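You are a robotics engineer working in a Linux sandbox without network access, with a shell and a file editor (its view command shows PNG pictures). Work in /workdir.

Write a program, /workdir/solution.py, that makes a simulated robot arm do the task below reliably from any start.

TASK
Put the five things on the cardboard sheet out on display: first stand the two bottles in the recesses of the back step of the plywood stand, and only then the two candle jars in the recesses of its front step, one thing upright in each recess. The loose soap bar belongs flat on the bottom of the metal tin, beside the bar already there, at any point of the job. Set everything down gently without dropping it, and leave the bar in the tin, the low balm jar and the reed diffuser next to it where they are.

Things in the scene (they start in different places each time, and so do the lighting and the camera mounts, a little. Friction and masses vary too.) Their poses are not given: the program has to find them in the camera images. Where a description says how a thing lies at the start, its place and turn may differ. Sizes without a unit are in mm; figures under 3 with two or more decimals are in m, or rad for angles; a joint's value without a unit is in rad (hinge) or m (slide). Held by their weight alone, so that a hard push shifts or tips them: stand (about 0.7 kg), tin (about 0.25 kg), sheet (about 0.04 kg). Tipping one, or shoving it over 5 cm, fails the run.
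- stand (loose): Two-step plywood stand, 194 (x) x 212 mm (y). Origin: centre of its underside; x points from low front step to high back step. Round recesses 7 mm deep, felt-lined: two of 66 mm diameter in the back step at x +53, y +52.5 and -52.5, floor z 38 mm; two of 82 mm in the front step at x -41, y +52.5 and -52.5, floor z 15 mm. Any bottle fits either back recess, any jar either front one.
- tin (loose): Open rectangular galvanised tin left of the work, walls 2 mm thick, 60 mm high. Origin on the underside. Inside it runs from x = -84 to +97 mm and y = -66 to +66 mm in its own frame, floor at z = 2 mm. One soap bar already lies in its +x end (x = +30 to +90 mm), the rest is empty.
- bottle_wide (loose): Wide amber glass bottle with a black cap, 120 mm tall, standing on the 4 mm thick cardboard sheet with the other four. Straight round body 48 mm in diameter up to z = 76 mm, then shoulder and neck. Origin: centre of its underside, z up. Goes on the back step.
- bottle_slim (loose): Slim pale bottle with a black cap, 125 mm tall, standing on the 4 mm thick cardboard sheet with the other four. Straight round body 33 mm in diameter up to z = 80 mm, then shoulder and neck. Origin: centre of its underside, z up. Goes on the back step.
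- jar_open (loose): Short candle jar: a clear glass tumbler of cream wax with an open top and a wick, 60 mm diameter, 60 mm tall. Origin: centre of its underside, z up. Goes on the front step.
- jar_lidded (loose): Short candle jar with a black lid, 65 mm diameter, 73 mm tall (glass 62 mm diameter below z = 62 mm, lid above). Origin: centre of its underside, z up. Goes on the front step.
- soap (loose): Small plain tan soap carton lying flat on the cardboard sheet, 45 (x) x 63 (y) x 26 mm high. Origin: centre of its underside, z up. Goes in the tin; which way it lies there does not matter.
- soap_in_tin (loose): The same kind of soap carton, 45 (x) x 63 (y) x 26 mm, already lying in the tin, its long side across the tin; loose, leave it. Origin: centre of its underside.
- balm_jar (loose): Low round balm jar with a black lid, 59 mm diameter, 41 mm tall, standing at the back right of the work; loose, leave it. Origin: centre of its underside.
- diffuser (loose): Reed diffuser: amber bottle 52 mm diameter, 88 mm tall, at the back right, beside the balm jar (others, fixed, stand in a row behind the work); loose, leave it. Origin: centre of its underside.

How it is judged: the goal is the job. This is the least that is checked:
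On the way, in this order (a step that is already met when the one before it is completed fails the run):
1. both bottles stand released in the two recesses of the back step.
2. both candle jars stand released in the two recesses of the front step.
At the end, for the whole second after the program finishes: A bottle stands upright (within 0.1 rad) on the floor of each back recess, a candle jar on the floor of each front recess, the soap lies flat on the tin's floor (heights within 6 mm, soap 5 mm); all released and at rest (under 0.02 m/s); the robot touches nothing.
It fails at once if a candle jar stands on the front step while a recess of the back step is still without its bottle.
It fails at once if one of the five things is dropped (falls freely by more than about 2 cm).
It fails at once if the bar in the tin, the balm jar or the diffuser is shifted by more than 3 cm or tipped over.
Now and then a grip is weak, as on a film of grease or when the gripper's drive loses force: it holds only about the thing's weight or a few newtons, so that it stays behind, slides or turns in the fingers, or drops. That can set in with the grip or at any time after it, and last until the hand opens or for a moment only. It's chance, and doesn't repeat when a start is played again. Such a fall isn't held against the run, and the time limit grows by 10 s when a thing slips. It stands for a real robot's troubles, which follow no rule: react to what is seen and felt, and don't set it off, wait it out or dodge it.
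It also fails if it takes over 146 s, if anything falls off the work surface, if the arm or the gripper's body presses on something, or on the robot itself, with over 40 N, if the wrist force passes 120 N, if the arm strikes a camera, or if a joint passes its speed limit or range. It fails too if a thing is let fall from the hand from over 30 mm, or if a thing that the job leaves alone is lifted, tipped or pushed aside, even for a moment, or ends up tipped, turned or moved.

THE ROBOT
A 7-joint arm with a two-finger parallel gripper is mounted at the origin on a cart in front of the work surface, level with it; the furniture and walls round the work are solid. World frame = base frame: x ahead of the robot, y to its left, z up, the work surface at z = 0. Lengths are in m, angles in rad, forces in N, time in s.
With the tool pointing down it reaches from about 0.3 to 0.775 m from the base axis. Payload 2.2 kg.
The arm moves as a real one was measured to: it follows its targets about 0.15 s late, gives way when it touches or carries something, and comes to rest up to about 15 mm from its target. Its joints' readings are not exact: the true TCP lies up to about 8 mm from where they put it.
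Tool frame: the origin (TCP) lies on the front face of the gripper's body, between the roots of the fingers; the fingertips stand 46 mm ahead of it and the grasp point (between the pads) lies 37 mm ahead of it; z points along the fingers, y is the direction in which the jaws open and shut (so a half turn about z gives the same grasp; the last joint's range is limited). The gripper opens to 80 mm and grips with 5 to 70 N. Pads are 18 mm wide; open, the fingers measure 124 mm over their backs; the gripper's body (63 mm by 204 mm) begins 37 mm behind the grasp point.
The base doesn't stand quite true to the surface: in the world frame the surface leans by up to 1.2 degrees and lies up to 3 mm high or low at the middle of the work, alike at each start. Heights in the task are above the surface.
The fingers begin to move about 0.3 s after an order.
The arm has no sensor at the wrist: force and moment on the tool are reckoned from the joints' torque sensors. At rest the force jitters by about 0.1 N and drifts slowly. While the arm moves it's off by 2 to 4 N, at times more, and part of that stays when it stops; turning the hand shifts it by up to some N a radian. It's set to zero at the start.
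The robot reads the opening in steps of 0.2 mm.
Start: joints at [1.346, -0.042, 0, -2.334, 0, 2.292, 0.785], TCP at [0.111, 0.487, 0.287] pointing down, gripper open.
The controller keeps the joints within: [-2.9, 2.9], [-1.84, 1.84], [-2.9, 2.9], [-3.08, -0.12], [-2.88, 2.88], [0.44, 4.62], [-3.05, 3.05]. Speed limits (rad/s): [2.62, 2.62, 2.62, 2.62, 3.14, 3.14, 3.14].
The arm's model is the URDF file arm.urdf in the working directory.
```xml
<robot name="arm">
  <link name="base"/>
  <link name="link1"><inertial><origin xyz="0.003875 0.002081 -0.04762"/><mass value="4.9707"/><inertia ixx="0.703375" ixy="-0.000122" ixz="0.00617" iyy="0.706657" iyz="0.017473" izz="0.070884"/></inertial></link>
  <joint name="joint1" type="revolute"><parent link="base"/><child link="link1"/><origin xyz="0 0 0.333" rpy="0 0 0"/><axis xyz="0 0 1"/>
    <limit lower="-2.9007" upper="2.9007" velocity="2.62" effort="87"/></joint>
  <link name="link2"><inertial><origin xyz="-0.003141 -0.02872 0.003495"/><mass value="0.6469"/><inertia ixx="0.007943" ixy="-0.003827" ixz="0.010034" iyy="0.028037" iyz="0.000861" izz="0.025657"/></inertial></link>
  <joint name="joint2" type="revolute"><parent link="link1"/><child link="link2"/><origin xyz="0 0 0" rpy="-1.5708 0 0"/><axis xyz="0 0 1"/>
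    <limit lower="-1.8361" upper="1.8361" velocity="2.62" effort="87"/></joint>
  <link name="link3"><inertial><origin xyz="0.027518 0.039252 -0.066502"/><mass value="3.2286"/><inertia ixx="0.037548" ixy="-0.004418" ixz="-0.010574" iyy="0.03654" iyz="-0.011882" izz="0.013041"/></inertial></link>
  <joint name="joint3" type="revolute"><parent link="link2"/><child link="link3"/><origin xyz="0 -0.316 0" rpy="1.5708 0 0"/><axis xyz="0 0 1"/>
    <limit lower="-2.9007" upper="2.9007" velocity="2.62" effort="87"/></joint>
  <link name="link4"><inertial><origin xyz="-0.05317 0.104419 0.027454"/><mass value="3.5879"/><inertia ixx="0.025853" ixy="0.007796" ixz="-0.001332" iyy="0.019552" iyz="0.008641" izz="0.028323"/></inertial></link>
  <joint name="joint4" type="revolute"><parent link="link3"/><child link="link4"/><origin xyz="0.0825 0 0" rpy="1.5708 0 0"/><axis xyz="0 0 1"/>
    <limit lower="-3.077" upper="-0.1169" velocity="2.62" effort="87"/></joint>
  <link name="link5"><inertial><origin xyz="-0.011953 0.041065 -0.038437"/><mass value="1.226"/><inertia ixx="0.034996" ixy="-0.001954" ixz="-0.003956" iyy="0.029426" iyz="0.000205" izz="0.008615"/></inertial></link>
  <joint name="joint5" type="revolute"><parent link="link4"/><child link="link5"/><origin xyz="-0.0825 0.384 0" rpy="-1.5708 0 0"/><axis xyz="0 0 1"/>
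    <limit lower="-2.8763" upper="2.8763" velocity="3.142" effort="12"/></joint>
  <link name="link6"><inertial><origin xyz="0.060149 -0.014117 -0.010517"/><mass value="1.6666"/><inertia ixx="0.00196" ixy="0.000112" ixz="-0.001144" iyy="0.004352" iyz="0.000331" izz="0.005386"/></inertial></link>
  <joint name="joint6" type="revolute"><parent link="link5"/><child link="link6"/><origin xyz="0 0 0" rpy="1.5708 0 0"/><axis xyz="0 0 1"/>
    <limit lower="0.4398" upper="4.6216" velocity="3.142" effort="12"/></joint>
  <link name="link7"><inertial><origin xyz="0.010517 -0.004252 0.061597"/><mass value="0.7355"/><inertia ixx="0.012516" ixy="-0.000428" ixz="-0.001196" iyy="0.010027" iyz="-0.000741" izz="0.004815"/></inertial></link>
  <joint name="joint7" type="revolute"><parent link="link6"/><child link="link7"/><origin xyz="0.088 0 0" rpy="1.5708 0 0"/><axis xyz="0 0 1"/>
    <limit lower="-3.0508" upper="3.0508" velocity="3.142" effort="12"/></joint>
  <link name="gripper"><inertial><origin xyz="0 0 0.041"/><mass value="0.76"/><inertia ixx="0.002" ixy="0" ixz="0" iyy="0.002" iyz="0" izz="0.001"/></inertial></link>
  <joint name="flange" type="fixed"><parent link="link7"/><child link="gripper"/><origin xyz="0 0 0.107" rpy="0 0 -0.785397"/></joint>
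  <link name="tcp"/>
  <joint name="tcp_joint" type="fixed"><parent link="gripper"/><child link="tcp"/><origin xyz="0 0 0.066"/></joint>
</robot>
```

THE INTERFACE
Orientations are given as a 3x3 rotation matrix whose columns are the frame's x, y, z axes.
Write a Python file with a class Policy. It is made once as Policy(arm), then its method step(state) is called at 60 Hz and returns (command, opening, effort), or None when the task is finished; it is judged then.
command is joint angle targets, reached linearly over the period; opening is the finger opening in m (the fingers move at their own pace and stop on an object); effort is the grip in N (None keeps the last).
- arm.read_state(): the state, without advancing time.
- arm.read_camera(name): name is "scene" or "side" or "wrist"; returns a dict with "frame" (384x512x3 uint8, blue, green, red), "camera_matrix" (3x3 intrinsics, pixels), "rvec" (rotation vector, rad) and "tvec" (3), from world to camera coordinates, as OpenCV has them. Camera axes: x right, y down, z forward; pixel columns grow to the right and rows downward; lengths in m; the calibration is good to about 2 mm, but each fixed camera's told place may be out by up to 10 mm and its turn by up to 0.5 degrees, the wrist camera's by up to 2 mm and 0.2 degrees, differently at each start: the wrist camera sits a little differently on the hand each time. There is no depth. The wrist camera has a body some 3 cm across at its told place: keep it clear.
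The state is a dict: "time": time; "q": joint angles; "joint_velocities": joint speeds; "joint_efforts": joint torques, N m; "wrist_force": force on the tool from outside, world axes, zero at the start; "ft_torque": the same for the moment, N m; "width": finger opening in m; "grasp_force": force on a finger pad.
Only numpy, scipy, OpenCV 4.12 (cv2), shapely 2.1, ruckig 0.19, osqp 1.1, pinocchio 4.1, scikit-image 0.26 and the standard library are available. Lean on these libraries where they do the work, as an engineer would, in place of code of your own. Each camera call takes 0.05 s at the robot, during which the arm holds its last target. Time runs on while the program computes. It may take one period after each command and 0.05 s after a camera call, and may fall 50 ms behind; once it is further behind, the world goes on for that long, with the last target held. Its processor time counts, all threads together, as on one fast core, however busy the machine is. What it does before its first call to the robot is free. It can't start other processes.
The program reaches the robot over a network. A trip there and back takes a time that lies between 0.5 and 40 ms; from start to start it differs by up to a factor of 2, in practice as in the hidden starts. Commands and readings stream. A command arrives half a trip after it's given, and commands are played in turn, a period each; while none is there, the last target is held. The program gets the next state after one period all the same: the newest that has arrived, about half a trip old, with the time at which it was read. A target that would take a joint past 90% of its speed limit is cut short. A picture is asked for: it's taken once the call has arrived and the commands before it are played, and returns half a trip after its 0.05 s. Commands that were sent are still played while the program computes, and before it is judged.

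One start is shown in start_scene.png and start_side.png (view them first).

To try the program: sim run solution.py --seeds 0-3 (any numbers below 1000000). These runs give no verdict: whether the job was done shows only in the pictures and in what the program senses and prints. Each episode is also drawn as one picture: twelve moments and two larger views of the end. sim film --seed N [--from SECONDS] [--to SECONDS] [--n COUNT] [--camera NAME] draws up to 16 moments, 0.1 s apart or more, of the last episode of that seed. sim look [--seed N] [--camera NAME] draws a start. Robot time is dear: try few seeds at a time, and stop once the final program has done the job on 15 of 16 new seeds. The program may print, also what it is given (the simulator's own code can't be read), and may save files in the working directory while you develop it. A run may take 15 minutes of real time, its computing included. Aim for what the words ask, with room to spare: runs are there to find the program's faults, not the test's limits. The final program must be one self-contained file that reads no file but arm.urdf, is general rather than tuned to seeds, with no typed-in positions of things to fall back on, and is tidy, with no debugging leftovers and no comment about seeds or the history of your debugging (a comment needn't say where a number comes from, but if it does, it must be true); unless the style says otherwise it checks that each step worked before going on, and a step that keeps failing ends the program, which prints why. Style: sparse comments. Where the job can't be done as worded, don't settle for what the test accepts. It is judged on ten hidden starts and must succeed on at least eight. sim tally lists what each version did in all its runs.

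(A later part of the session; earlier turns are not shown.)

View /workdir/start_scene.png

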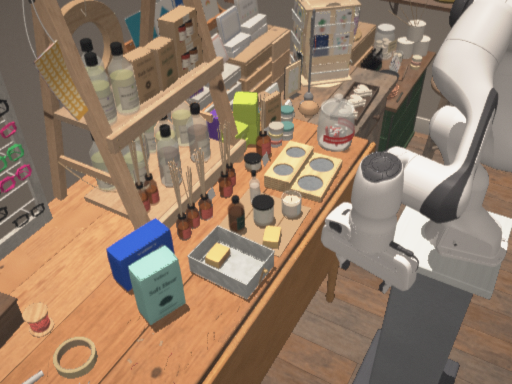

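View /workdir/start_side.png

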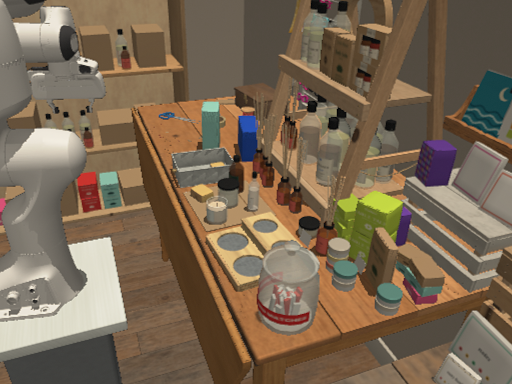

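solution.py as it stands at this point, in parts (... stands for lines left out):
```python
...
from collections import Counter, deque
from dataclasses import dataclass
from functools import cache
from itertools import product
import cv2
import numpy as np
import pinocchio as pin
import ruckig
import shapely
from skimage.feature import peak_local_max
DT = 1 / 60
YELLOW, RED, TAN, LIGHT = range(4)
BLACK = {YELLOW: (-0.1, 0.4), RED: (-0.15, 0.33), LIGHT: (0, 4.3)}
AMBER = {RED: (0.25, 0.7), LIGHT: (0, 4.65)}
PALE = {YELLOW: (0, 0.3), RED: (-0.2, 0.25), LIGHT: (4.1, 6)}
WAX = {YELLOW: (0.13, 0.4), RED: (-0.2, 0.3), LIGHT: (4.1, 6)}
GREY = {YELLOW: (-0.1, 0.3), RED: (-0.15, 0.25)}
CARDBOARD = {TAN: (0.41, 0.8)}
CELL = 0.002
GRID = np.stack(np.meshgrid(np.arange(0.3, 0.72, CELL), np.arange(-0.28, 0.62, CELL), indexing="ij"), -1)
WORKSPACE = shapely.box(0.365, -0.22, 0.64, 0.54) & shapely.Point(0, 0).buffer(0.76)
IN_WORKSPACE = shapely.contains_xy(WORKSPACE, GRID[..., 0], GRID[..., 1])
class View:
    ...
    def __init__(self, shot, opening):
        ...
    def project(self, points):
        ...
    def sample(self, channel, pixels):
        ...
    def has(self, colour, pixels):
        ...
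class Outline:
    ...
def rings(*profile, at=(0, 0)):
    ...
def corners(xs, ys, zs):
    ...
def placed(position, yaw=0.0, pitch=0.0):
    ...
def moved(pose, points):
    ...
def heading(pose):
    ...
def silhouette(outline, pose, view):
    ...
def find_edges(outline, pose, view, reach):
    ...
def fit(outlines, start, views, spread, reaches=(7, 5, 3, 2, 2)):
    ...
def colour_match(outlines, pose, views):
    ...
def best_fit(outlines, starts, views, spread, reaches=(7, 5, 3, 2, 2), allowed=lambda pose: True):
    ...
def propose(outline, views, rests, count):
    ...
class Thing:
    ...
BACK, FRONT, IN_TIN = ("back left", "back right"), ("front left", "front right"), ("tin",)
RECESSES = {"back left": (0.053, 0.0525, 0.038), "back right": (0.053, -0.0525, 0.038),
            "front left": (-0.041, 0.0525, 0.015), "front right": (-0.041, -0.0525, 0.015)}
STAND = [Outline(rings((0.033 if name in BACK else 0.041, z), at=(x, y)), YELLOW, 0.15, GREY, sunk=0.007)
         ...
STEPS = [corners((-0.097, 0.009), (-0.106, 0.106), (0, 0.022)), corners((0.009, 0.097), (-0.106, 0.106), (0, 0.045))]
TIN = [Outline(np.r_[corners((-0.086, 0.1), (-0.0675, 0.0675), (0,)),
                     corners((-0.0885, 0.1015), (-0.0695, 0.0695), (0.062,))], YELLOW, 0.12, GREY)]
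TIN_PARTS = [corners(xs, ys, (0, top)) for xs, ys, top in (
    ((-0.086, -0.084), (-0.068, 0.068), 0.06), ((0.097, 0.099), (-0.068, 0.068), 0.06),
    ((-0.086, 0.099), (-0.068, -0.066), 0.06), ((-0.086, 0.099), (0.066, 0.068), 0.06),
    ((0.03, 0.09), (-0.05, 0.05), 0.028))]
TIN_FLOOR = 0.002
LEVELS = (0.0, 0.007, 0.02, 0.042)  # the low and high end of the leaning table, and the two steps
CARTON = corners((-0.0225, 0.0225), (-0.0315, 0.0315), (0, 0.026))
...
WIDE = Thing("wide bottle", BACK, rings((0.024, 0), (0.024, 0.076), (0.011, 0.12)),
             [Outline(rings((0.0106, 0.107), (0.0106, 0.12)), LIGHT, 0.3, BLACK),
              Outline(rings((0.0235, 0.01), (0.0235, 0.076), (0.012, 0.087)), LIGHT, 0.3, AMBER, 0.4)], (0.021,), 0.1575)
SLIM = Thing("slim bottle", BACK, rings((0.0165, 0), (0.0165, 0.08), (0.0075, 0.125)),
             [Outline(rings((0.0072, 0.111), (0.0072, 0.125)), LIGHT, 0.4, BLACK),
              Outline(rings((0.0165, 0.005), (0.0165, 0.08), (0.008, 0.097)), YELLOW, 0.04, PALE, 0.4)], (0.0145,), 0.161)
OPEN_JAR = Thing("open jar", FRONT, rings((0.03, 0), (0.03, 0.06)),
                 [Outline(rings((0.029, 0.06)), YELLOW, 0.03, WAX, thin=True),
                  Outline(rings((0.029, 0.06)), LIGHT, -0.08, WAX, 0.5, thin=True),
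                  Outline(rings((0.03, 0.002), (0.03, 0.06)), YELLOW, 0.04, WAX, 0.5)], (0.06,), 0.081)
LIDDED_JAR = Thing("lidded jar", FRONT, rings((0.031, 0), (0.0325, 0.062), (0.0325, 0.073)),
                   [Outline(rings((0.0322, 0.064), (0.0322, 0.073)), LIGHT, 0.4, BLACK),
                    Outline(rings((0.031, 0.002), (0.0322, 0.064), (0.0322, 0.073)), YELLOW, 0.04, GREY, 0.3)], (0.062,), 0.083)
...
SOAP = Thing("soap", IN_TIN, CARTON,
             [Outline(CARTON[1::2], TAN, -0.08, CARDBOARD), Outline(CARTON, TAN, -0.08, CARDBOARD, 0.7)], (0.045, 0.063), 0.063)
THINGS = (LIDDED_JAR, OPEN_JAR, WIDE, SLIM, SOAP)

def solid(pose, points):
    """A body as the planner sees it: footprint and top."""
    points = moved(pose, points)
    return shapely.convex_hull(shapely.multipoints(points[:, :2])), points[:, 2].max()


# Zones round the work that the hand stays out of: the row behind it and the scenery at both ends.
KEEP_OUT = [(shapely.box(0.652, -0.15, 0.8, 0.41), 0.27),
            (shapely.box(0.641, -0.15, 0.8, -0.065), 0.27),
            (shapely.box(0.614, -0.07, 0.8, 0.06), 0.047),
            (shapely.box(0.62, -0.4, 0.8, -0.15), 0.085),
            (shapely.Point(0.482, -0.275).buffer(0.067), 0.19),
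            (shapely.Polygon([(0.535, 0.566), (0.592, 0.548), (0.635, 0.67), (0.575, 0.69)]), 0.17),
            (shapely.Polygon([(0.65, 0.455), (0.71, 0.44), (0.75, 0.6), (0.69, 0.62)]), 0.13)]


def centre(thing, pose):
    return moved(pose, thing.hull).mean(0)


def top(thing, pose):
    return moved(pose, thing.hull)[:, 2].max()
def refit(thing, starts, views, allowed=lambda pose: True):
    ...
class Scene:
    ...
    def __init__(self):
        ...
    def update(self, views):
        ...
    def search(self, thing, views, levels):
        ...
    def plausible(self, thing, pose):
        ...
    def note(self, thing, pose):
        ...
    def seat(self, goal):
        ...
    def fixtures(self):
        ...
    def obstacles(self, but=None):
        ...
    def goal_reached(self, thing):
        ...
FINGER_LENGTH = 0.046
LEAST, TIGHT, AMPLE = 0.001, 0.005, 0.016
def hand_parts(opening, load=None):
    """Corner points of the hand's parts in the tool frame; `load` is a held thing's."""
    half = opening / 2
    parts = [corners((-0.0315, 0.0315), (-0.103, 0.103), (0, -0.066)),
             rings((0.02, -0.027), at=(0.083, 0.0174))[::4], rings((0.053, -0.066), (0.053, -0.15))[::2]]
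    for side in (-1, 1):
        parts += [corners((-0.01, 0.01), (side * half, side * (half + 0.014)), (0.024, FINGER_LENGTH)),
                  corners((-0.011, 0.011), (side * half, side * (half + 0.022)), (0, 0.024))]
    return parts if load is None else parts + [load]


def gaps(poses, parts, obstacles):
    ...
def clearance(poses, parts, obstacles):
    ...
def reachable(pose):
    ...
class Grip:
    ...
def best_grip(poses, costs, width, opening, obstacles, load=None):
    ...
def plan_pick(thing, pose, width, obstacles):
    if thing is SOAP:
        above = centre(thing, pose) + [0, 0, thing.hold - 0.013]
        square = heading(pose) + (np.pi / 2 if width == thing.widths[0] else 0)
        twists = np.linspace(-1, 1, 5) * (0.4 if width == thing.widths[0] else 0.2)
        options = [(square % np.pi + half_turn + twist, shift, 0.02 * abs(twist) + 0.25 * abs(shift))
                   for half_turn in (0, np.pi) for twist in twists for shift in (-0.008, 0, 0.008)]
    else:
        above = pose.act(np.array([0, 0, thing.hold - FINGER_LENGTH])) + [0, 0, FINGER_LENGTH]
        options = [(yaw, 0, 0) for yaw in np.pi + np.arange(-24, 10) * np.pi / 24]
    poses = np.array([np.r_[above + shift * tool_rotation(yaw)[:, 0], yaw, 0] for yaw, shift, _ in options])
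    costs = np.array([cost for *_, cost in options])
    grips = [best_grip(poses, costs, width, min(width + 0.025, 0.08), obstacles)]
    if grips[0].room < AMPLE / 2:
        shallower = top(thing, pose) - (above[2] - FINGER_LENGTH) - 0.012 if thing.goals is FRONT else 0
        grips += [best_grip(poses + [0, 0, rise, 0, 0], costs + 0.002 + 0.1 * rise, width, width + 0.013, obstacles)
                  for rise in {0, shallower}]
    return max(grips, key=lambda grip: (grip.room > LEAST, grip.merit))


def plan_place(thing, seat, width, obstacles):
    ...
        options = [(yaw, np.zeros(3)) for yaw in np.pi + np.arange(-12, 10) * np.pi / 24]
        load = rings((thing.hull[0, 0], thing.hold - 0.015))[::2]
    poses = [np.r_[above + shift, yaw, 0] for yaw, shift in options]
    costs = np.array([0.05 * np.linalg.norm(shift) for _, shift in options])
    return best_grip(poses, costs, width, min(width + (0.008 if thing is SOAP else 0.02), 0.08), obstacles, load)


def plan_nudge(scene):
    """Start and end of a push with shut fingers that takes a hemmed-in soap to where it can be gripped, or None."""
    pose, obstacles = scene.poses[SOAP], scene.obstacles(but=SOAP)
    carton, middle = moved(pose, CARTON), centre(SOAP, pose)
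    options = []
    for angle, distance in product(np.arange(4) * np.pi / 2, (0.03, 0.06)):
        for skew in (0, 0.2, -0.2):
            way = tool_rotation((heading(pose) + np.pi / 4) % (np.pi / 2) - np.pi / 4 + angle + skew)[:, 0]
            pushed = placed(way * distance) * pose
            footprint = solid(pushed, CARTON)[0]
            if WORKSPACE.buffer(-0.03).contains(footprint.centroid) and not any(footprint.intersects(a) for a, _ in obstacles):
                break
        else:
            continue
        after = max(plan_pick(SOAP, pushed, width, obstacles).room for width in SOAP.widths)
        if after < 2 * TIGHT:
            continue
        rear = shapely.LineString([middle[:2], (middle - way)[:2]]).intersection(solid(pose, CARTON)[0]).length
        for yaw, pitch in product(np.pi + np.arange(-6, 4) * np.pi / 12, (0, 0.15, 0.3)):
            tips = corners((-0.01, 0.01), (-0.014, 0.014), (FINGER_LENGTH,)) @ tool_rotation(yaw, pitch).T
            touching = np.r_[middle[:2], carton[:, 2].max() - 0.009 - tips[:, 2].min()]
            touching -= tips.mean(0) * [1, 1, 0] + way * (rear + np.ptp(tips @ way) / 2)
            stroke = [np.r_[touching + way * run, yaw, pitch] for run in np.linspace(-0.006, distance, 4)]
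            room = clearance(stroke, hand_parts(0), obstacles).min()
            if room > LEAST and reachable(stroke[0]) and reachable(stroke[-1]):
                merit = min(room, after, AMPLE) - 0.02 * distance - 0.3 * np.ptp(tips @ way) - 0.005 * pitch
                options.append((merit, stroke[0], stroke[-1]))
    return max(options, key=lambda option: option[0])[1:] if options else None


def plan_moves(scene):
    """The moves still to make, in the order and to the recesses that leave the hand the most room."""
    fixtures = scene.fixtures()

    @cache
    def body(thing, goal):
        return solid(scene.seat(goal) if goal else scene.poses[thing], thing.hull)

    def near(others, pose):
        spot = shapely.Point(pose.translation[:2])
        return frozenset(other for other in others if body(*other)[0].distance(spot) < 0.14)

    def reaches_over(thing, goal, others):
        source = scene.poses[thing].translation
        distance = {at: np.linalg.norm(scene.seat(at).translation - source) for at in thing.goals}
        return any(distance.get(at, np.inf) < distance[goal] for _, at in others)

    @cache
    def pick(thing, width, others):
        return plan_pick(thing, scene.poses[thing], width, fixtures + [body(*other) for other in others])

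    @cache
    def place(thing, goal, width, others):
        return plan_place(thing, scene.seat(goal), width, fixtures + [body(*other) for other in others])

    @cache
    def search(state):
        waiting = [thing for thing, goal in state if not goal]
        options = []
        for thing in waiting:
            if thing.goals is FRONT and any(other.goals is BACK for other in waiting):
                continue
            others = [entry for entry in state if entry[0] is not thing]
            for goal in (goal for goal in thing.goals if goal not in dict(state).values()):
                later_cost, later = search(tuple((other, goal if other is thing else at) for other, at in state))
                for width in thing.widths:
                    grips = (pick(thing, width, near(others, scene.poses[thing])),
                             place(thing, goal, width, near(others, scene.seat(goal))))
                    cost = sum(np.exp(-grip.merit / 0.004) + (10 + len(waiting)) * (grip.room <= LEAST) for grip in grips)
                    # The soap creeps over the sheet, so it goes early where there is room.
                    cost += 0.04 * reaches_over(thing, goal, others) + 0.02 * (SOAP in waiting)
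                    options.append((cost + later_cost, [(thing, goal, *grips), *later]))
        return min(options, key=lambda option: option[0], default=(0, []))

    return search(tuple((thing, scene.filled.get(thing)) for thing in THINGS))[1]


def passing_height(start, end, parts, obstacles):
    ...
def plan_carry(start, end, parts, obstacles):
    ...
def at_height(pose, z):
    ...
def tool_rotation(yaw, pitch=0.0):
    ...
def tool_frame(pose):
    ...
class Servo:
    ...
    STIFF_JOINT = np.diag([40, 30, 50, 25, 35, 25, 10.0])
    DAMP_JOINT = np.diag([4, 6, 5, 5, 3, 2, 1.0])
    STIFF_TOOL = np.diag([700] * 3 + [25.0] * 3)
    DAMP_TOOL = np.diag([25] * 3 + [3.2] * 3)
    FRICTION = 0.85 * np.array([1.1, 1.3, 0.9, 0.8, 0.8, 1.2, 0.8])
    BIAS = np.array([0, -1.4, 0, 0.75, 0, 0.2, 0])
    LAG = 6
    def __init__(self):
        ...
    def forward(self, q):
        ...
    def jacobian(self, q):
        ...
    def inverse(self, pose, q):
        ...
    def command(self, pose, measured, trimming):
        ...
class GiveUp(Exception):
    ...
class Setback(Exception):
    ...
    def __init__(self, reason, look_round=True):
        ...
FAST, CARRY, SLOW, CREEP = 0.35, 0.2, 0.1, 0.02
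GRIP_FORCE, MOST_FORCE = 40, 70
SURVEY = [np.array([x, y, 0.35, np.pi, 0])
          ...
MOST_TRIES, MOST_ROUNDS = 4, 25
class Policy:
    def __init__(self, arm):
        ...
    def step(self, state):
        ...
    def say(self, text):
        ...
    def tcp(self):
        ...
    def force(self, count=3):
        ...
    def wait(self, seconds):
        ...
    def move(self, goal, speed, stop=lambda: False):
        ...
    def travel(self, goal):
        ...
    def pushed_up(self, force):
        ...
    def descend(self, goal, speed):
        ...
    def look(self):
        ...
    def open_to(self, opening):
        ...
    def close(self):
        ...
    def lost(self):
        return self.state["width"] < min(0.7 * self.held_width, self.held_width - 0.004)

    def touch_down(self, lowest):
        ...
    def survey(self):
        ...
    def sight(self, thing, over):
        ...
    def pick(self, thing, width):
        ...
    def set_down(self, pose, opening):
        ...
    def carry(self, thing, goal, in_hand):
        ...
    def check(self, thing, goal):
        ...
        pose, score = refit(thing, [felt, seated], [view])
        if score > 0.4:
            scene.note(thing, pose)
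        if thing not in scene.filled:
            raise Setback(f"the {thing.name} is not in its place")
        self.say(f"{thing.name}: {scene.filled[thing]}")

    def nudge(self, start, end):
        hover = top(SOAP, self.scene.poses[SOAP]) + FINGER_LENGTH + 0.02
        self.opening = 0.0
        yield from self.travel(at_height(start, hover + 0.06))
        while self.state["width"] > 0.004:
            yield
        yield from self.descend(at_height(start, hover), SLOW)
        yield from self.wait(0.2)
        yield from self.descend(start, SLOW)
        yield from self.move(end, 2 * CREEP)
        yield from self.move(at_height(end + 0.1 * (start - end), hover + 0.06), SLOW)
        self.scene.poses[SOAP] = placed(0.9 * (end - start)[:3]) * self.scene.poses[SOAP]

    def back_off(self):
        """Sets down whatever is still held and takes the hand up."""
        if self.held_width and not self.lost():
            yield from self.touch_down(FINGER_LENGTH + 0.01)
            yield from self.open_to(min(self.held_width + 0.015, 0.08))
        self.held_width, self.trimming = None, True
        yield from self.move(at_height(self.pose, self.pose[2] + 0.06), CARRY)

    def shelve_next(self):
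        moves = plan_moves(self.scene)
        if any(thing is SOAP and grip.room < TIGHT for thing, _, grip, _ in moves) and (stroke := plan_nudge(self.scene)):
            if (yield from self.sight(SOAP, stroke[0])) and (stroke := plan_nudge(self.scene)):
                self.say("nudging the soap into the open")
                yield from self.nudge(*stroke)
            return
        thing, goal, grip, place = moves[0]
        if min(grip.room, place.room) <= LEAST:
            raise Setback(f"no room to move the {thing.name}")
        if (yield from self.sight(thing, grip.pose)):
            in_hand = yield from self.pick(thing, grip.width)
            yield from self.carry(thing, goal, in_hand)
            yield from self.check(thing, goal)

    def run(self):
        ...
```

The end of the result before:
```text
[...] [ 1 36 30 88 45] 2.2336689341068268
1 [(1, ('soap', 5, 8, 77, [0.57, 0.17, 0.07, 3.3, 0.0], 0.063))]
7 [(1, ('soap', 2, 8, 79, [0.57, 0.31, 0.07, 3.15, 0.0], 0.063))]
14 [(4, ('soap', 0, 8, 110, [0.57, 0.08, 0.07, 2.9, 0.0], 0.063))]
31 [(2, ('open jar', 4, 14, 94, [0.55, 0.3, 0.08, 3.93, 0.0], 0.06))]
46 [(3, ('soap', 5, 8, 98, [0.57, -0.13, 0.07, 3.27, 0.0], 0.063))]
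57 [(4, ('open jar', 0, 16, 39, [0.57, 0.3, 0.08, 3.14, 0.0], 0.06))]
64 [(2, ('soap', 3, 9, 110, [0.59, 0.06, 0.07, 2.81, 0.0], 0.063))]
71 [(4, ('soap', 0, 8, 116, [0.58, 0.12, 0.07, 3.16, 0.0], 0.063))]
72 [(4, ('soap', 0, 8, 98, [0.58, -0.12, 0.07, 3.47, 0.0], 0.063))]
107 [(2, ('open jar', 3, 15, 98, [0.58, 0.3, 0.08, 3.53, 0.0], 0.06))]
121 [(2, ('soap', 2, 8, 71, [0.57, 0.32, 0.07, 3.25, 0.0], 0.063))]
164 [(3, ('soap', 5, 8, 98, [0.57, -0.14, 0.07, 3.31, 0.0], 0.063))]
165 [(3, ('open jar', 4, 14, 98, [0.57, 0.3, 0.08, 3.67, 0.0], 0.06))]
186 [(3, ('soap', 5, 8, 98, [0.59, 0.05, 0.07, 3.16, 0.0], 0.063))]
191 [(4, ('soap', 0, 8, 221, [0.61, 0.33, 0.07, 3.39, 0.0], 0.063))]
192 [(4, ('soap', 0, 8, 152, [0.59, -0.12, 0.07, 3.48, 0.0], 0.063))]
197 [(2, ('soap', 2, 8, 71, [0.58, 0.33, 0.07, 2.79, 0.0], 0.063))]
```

```bash
cd /workdir; python3 - <<'E'
s=open('solution.py').read()
def rep(a,b):
    global s
    assert s.count(a)==1,(a,s.count(a)); s=s.replace(a,b)
def cut(a,b,new):
    global s
    i=s.index(a); j=s.index(b,i) if b else len(s); s=s[:i]+new+s[j:]
cut("# Zones round the work","def centre",'''# Footprints and heights that the hand stays out of: the row behind the work and the scenery at both ends.
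KEEP_OUT = [(shapely.box(0.715, -0.4, 0.9, 0.7), 0.45),
            (shapely.Polygon([(0.668, 0.075), (0.652, 0.14), (0.652, 0.3), (0.66, 0.4), (0.72, 0.4), (0.72, 0.075)]), 0.27),
            (shapely.box(0.614, -0.07, 0.72, 0.06), 0.05),
            (shapely.box(0.641, -0.15, 0.72, -0.04), 0.27),
            (shapely.Polygon([(0.64, -0.15), (0.62, -0.21), (0.62, -0.4), (0.72, -0.4), (0.72, -0.15)]), 0.085),
            (shapely.Point(0.482, -0.275).buffer(0.067), 0.19),
            (shapely.Polygon([(0.535, 0.566), (0.592, 0.548), (0.635, 0.67), (0.575, 0.69)]), 0.17),
            (shapely.Polygon([(0.65, 0.455), (0.71, 0.44), (0.75, 0.6), (0.69, 0.62)]), 0.13)]


''')
rep("twists = np.linspace(-1, 1, 5) * (0.4 if width == thing.widths[0] else 0.2)","twists = np.linspace(-1, 1, 7) * (0.5 if width == thing.widths[0] else 0.25)")
rep("0.02 * abs(twist) + 0.25 * abs(shift)","0.03 * abs(twist) + 0.4 * abs(shift)")
rep("    if grips[0].room < AMPLE / 2:","    if grips[0].room < TIGHT:")
rep('''                    # The soap creeps over the sheet, so it goes early where there is room.
                    cost += 0.04 * reaches_over(thing, goal, others) + 0.02 * (SOAP in waiting)
''','''                    cost += 0.04 * reaches_over(thing, goal, others)
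                    if thing is SOAP:  # it can creep over the sheet, so the later it goes, the more room it needs
                        delay = len(THINGS) - len(scene.filled) - len(waiting)
                        cost += 0.01 * delay + min(np.exp((0.006 * delay - grips[0].room) / 0.008), 1) / 2
''')
cut("def plan_nudge","def plan_moves",'''def plan_nudge(scene):
    """A stroke with shut fingers that takes a hemmed-in soap to where it can be gripped, or None.

    The fingers push it from behind or, where there is no room for that, drag it by its top.
    """
    pose, obstacles = scene.poses[SOAP], scene.obstacles(but=SOAP)
    middle = np.r_[centre(SOAP, pose)[:2], top(SOAP, pose)]
    options = []
    for angle, distance in product(np.arange(8) * np.pi / 4, (0.02, 0.035, 0.06)):
        way = tool_rotation(angle)[:, 0]
        pushed = placed(way * distance) * pose
        footprint = solid(pushed, CARTON)[0]
        if not WORKSPACE.buffer(-0.03).contains(footprint.centroid) or any(footprint.overlaps(area) for area, _ in obstacles):
            continue
        after = max(plan_pick(SOAP, pushed, width, obstacles).room for width in SOAP.widths)
        if after < 2 * TIGHT:
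            continue
        facing = np.abs(way @ pose.rotation)[:2]
        rear = np.min(np.array(SOAP.widths) / 2 / (facing + 1e-6))
        styles = [(False, pitch) for pitch in (0, 0.15, 0.3) if facing.max() > 0.9] + [(True, 0)] * (distance < 0.04)
        for (dragging, pitch), yaw in product(styles, np.pi + np.arange(-8, 4) * np.pi / 12):
            tips = corners((-0.01, 0.01), (-0.014, 0.014), (FINGER_LENGTH,)) @ tool_rotation(yaw, pitch).T
            start = middle - np.r_[tips.mean(0)[:2], tips[:, 2].min()]
            start += 0.008 * way if dragging else -way * (rear + np.ptp(tips @ way) / 2 + 0.006) - [0, 0, 0.009]
            stroke = [np.r_[start + way * run, yaw, pitch] for run in np.linspace(0, distance + 0.006 * (not dragging), 3)]
            room = clearance(stroke, hand_parts(0), obstacles).min()
            if room > 2 * LEAST and reachable(stroke[0]) and reachable(stroke[-1]):
                merit = min(2 * room, after, AMPLE) - 0.02 * distance - 0.3 * np.ptp(tips @ way) - 0.005 * pitch - 0.008 * dragging
                options.append((merit, stroke[0], stroke[-1], dragging))
    return max(options, key=lambda option: option[0])[1:] if options else None


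''')
cut("    def nudge(self","    def back_off",'''    def nudge(self, start, end, dragging):
        pose = self.scene.poses[SOAP]
        hover = top(SOAP, pose) + FINGER_LENGTH + 0.012
        self.opening = 0.0
        yield from self.travel(at_height(start, hover + 0.05))
        yield from self.wait(0.6)
        yield from self.descend(at_height(start, hover), SLOW)
        yield from self.wait(0.25)
        if dragging:
            yield from self.touch_down(start[2] - 0.008)
        else:
            yield from self.descend(start, SLOW)
        yield from self.move(at_height(end, self.pose[2]), 2 * CREEP)
        yield from self.wait(0.15)
        self.trimming = True
        yield from self.move(at_height(end, hover + 0.05), SLOW)
        self.scene.poses[SOAP] = placed(0.9 * (end - start)[:3]) * pose

''')
rep("        return self.state[\"width\"] < min(","        return self.held_width is not None and self.state[\"width\"] < min(")
open('solution.py','w').write(s)
E
python3 dev/t7.py
```

```text
53 1 nudge (array([0.575, 0.309, 0.075, 3.142, 0.   ]), array([0.575, 0.274, 0.075, 3.142, 0.   ]), True) 1.06
64 1 nudge (array([0.563, 0.057, 0.078, 1.309, 0.   ]), array([0.528, 0.057, 0.078, 1.309, 0.   ]), True) 1.46
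135 3 nudge (array([0.561, 0.299, 0.075, 3.665, 0.   ]), array([0.561, 0.279, 0.075, 3.665, 0.   ]), True) 1.23
141 2 nudge (array([0.563, 0.325, 0.075, 3.403, 0.   ]), array([0.563, 0.29 , 0.075, 3.403, 0.   ]), True) 1.05
141 3 nudge (array([0.595, 0.31 , 0.067, 3.142, 0.15 ]), array([0.554, 0.31 , 0.067, 3.142, 0.15 ]), False) 1.39
197 1 nudge (array([0.558, 0.329, 0.075, 2.356, 0.   ]), array([0.523, 0.329, 0.075, 2.356, 0.   ]), True) 1.54
1 1 nudge (array([0.574, 0.175, 0.075, 3.142, 0.   ]), array([0.574, 0.195, 0.075, 3.142, 0.   ]), True) 1.54
7 1 nudge (array([0.559, 0.31 , 0.075, 2.88 , 0.   ]), array([0.524, 0.31 , 0.075, 2.88 , 0.   ]), True) 1.47
119 1 nudge (array([0.55 , 0.307, 0.075, 2.356, 0.   ]), array([0.525, 0.283, 0.075, 2.356, 0.   ]), True) 1.29
191 1 nudge (array([0.573, 0.319, 0.075, 3.403, 0.   ]), array([0.548, 0.295, 0.075, 3.403, 0.   ]), True) 1.1
71 2 nudge (array([0.6  , 0.138, 0.067, 3.142, 0.15 ]), array([0.559, 0.138, 0.067, 3.142, 0.15 ]), False) 1.54
179 4 nudge (array([0.606, 0.316, 0.067, 3.142, 0.15 ]), array([0.54 , 0.316, 0.067, 3.142, 0.15 ]), False) 0.81
lidded jar [10.  14.  17.9 33.  63.1] [13. 14. 16. 18. 19.] [31.  32.  32.  38.5 90. ]
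open jar [ 0.    7.92 14.   24.5  57.2 ] [10. 12. 15. 16. 20.] [31. 32. 32. 43. 98.]
wide bottle [ 14.    20.98  26.    41.   115.  ] [12.   16.98 23.   24.   24.  ] [54. 55. 55. 62. 90.]
slim bottle [ 14.    17.98  25.9   39.   126.  ] [12.   14.98 23.   24.   24.  ] [54. 55. 55. 61. 90.]
soap [ 0.    5.98  9.9  28.   66.  ] [ 7.  8.  8. 15. 15.] [ 67.    69.96  70.    77.   110.  ]
[ 4 20 38 82 56] 2.5017866826057436
14 [(2, ('soap', 2, 8, 110, [0.57, 0.06, 0.07, 2.65, 0.0], 0.063))]
31 [(2, ('open jar', 4, 14, 94, [0.55, 0.3, 0.08, 3.93, 0.0], 0.06))]
57 [(4, ('open jar', 0, 16, 39, [0.57, 0.3, 0.08, 3.14, 0.0], 0.06))]
72 [(4, ('soap', 0, 15, 217, [0.59, -0.14, 0.07, 1.89, 0.0], 0.045))]
107 [(2, ('open jar', 3, 15, 98, [0.58, 0.3, 0.08, 3.53, 0.0], 0.06))]
121 [(2, ('soap', 2, 8, 71, [0.57, 0.32, 0.07, 3.25, 0.0], 0.063))]
164 [(3, ('soap', 5, 8, 98, [0.57, -0.14, 0.07, 3.31, 0.0], 0.063))]
165 [(3, ('open jar', 4, 14, 98, [0.57, 0.3, 0.08, 3.67, 0.0], 0.06))]
```

```bash
cd /workdir; python3 - <<'E'
s=open('solution.py').read()
def rep(a,b):
    global s
    assert s.count(a)==1,(a,s.count(a)); s=s.replace(a,b)
def cut(a,b,new):
    global s
    i=s.index(a); j=s.index(b,i) if b else len(s); s=s[:i]+new+s[j:]
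cut("    for side in (-1, 1):\n        parts +=","    return parts if",'''    for side, (thickness, span) in product((-1, 1), ((0.012, (0.036, FINGER_LENGTH)), (0.015, (0.024, 0.036)), (0.022, (0, 0.024)))):
        parts.append(corners((-0.0105, 0.0105), (side * half, side * (half + thickness)), span))
''')
rep("- FINGER_LENGTH) - 0.012 if thing.goals is FRONT","- FINGER_LENGTH) - 0.011 if thing.goals is FRONT")
rep("width + 0.013, obstacles","width + 0.012, obstacles")
rep('''                self.say("nudging the soap into the open")''','''                self.say(f"{'dragging' if stroke[2] else 'pushing'} the soap into the open")''')
open('solution.py','w').write(s)
E
sim run dev/logged.py --seeds 21 > /tmp/o1.txt & sim run dev/logged.py --seeds 25 > /tmp/o2.txt; wait; cat /tmp/o1.txt /tmp/o2.txt | cut -c1-220
```

```text
seed 21: ran (80.28 s, 4.96 s of it while the program computed)
  peaks (forces smoothed over 0.04 s; joint_speed as a share of its limit): {'wrist_N': 6.06, 'joint_speed': 0.6}
  printed:
    data/r_17800_2758.pkl
         stand [507.2 -52.6   4.7] tin [528.2 434.3  -3.2] 0.14 {'lidd': [447.0, 157.0, 0.0], 'open': [512.0, 220.0, 3.0], 'wide': [448.0, 288.0, -0.0], 'slim': [575.0, 149.0, 3.0], 'soap': [574.0, 284.0, 4.0]} []
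         plan wide bottle back right yaw 3.14 rooms 111 24
         fit [447.1 287.3   0.3] [-1.  -0.8  0.7] 0.89 tilt 0.028
      15.2 s     closed 19.7 F 39.9 err [-0.5  0.7 -0.5] force [-1.4  1.3  0.4]
         15.26 F 19.5 w 20.0
      15.7 s  the wide bottle slipped out of the fingers
         plan wide bottle back right yaw 3.14 rooms 113 24
         fit [448.1 287.7   0.8] [1.  0.4 0.5] 0.91 tilt 0.033
      19.9 s     closed 19.7 F 40.0 err [-0.1  0.3 -0.3] force [-0.8 -0.5  0.9]
         20.04 F 27.8 w 19.9
      25.5 s     touched -1.5 err [0.1 1.  1. ] w 19.9
         fit [ 555.8 -111.4   40.9] [ 0.5 -2.6 -0.3] 0.91 tilt 0.035
      27.1 s  wide bottle: back right
         plan slim bottle back left yaw 3.14 rooms 24 24
         fit [573.8 149.6   3.5] [-0.9  0.8  0.2] 0.93 tilt 0.046
      31.8 s     closed 13.5 F 39.8 err [ 0.1 -0.  -0.5] force [-0.8 -0.4  1.9]
         32.15 F 22.4 w 13.7
         32.23 F 70.1 w 12.9
      35.6 s     touched 0.6 err [0.3 1.9 1. ] w 12.7
         fit [565.9  -1.8  42.8] [ 0.3  1.5 -0.8] 0.22 tilt 0.007
      37.2 s  the slim bottle is not in its place
         stand [507.2 -52.6   4.1] tin [528.3 434.4  -3.5] 0.14 {'lidd': [448.0, 157.0, 0.0], 'open': [513.0, 220.0, 3.0], 'wide': [556.0, -111.0, 41.0], 'slim': [571.0, -1.0, 41.0], 'soap': [579.0, 304.0, 1.0]} ['back r
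         plan soap tin yaw 3.12 rooms 7 8
         fit [576.9 307.    1.9] [-2.5  3.4  1.3] 0.81 tilt 0.03
      51.4 s     closed 62.6 F 40.0 err [-0.6 -0.7  0.1] force [-2.1  1.5  0.9]
      55.7 s     touched -1.1 err [ 0.6 -1.2  1.1] w 62.6
         fit [499.4 428.8  -2.2] [ 0.2 -0.2  0.4] 0.87 tilt 0.022
      57.2 s  soap: tin
         plan open jar front right yaw 3.27 rooms 30 15
         fit [511.5 220.1   4.3] [-1.3 -0.3  1.1] 0.81 tilt 0.02
      61.6 s     closed 58.2 F 40.0 err [-0.  -0.3 -0.5] force [-1.6  0.9  0.5]
      67.3 s     touched -0.4 err [ 0.1 -0.6  1.1] w 58.2
         fit [ 460.8 -101.3   19.6] [-1.9  0.6  0.3] 0.8 tilt 0.01
      69.0 s  open jar: front right
         plan lidded jar front left yaw 3.14 rooms 45 17
         fit [447.5 157.5   2.6] [-0.1  0.6  2.1] 0.93 tilt 0.031
      73.2 s     closed 60.3 F 40.0 err [ 0.4 -0.6 -0.5] force [-1.6 -0.7  0.7]
      77.0 s     touched -3.3 err [-0.3 -0.5  1.1] w 60.3
         fit [470.3   3.9  16.8] [-2.1  0.9  0.3] 0.9 tilt 0.005
      78.8 s  lidded jar: front left
      78.8 s  everything is in its place
seed 21 drawn, picture: /workdir/pics/film_34_21.png
1 run
seed 25: ran (91.84 s, 4.57 s of it while the program computed)
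  peaks (forces smoothed over 0.04 s; joint_speed as a share of its limit): {'wrist_N': 6.21, 'joint_speed': 0.6}
  printed:
    data/r_17800_2761.pkl
         stand [507.5 -53.6   4.6] tin [522.3 425.   -3.6] -0.05 {'lidd': [559.0, 149.0, 3.0], 'open': [506.0, 216.0, 3.0], 'wide': [441.0, 277.0, -0.0], 'slim': [447.0, 147.0, 0.0], 'soap': [569.0, 274.0, 4.0]} []
         plan wide bottle back right yaw 3.14 rooms 69 24
         fit [440.8 277.5   0.6] [0.  0.3 0.9] 0.87 tilt 0.036
      15.3 s     closed 19.7 F 40.0 err [-0.9  0.7 -0.8] force [-1.   1.2  1.7]
      21.2 s     touched -1.8 err [0.  0.4 1. ] w 19.7
         fit [ 558.2 -111.1   41. ] [-0.4 -3.3  0.1] 0.9 tilt 0.035
      22.9 s  wide bottle: back right
         plan slim bottle back left yaw 3.14 rooms 117 24
         fit [446.4 147.4   1.1] [-0.4  0.6  0.8] 0.89 tilt 0.044
      27.6 s     closed 13.5 F 39.6 err [-0.2  0.3 -0.7] force [ 0.5 -0.2  2.6]
         27.66 F 16.9 w 13.9
      28.2 s  the slim bottle slipped out of the fingers
         plan slim bottle back left yaw 3.14 rooms 119 24
         fit [444.2 146.3   1.6] [-2.1 -1.1  0.6] 0.91 tilt 0.051
      32.4 s     closed 13.4 F 39.7 err [ 0.   0.  -0.8] force [-1.7  0.3  1. ]
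      36.4 s     touched -3.8 err [0.  0.7 1. ] w 13.4
         fit [561.4  -2.4  38.8] [-1.2  0.2 -0.2] 0.78 tilt 0.016
      38.0 s  slim bottle: back left
         plan lidded jar front right yaw 2.88 rooms 28 18
         fit [557.3 150.7   4.5] [-1.7  1.9  1.9] 0.94 tilt 0.03
      42.9 s     closed 60.1 F 40.0 err [ 0.1 -1.  -0.9] force [-0.2  0.2  0.8]
      48.5 s     touched -1.8 err [0.4 0.9 1.1] w 60.1
         fit [ 463.1 -103.1   19.1] [-3.3  0.9  0.4] 0.9 tilt 0.003
      50.3 s  lidded jar: front right
         plan open jar front left yaw 3.27 rooms 33 16
         fit [504.9 216.8   4. ] [-0.6  1.1  1.2] 0.88 tilt 0.014
      55.3 s     closed 58.2 F 40.0 err [-0.   0.5 -0.9] force [1.3 0.1 1.8]
         55.42 F 8.1 w 58.5
      57.7 s     touched -8.4 err [-1.1 -1.  -0.4] w 58.4
      58.3 s  the grip on the open jar gave way, so it was set down
         plan open jar front left yaw 3.14 rooms 29 16
         fit [502.4 213.7   4.9] [-2.2 -3.5 -0.1] 0.88 tilt 0.014
      62.9 s     closed 58.4 F 40.0 err [-0.8  0.3 -0.9] force [-0.6  1.   1.7]
      67.1 s     touched -1.5 err [ 0.3 -0.9  1.1] w 58.4
         fit [467.1  -1.3  18.7] [-3.  -0.8 -0.6] 0.77 tilt 0.008
      68.8 s  open jar: front left
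         plan soap tin yaw 3.0 rooms 17 8
         fit [573.4 273.7   4. ] [ 4.4 -0.6  0.5] 0.22 tilt 0.035
         fit [574.5 311.6   3.6] search 0.82 tilt 0.02
         plan soap tin yaw 3.06 rooms 0 8
         fit [573.3 313.4   3.6] [-1.1  1.7  0. ] 0.77 tilt 0.029
      72.4 s  pushing the soap into the open
         plan soap tin yaw 1.49 rooms 30 15
         fit [511.5 312.8   2.8] [-2.5 -0.6 -0.8] 0.74 tilt 0.014
      84.0 s     closed 44.8 F 39.9 err [-0.6  0.4 -0.8] force [-1.6 -0.2  2.1]
      88.8 s     touched 2.2 err [ 0.9 -1.4  1.2] w 44.8
         fit [494.8 423.6  -1.2] [ 1.6 -1.6 -1.8] 0.78 tilt 0.01
      90.3 s  soap: tin
      90.3 s  everything is in its place
seed 25 drawn, picture: /workdir/pics/film_33_25.png
1 run
```

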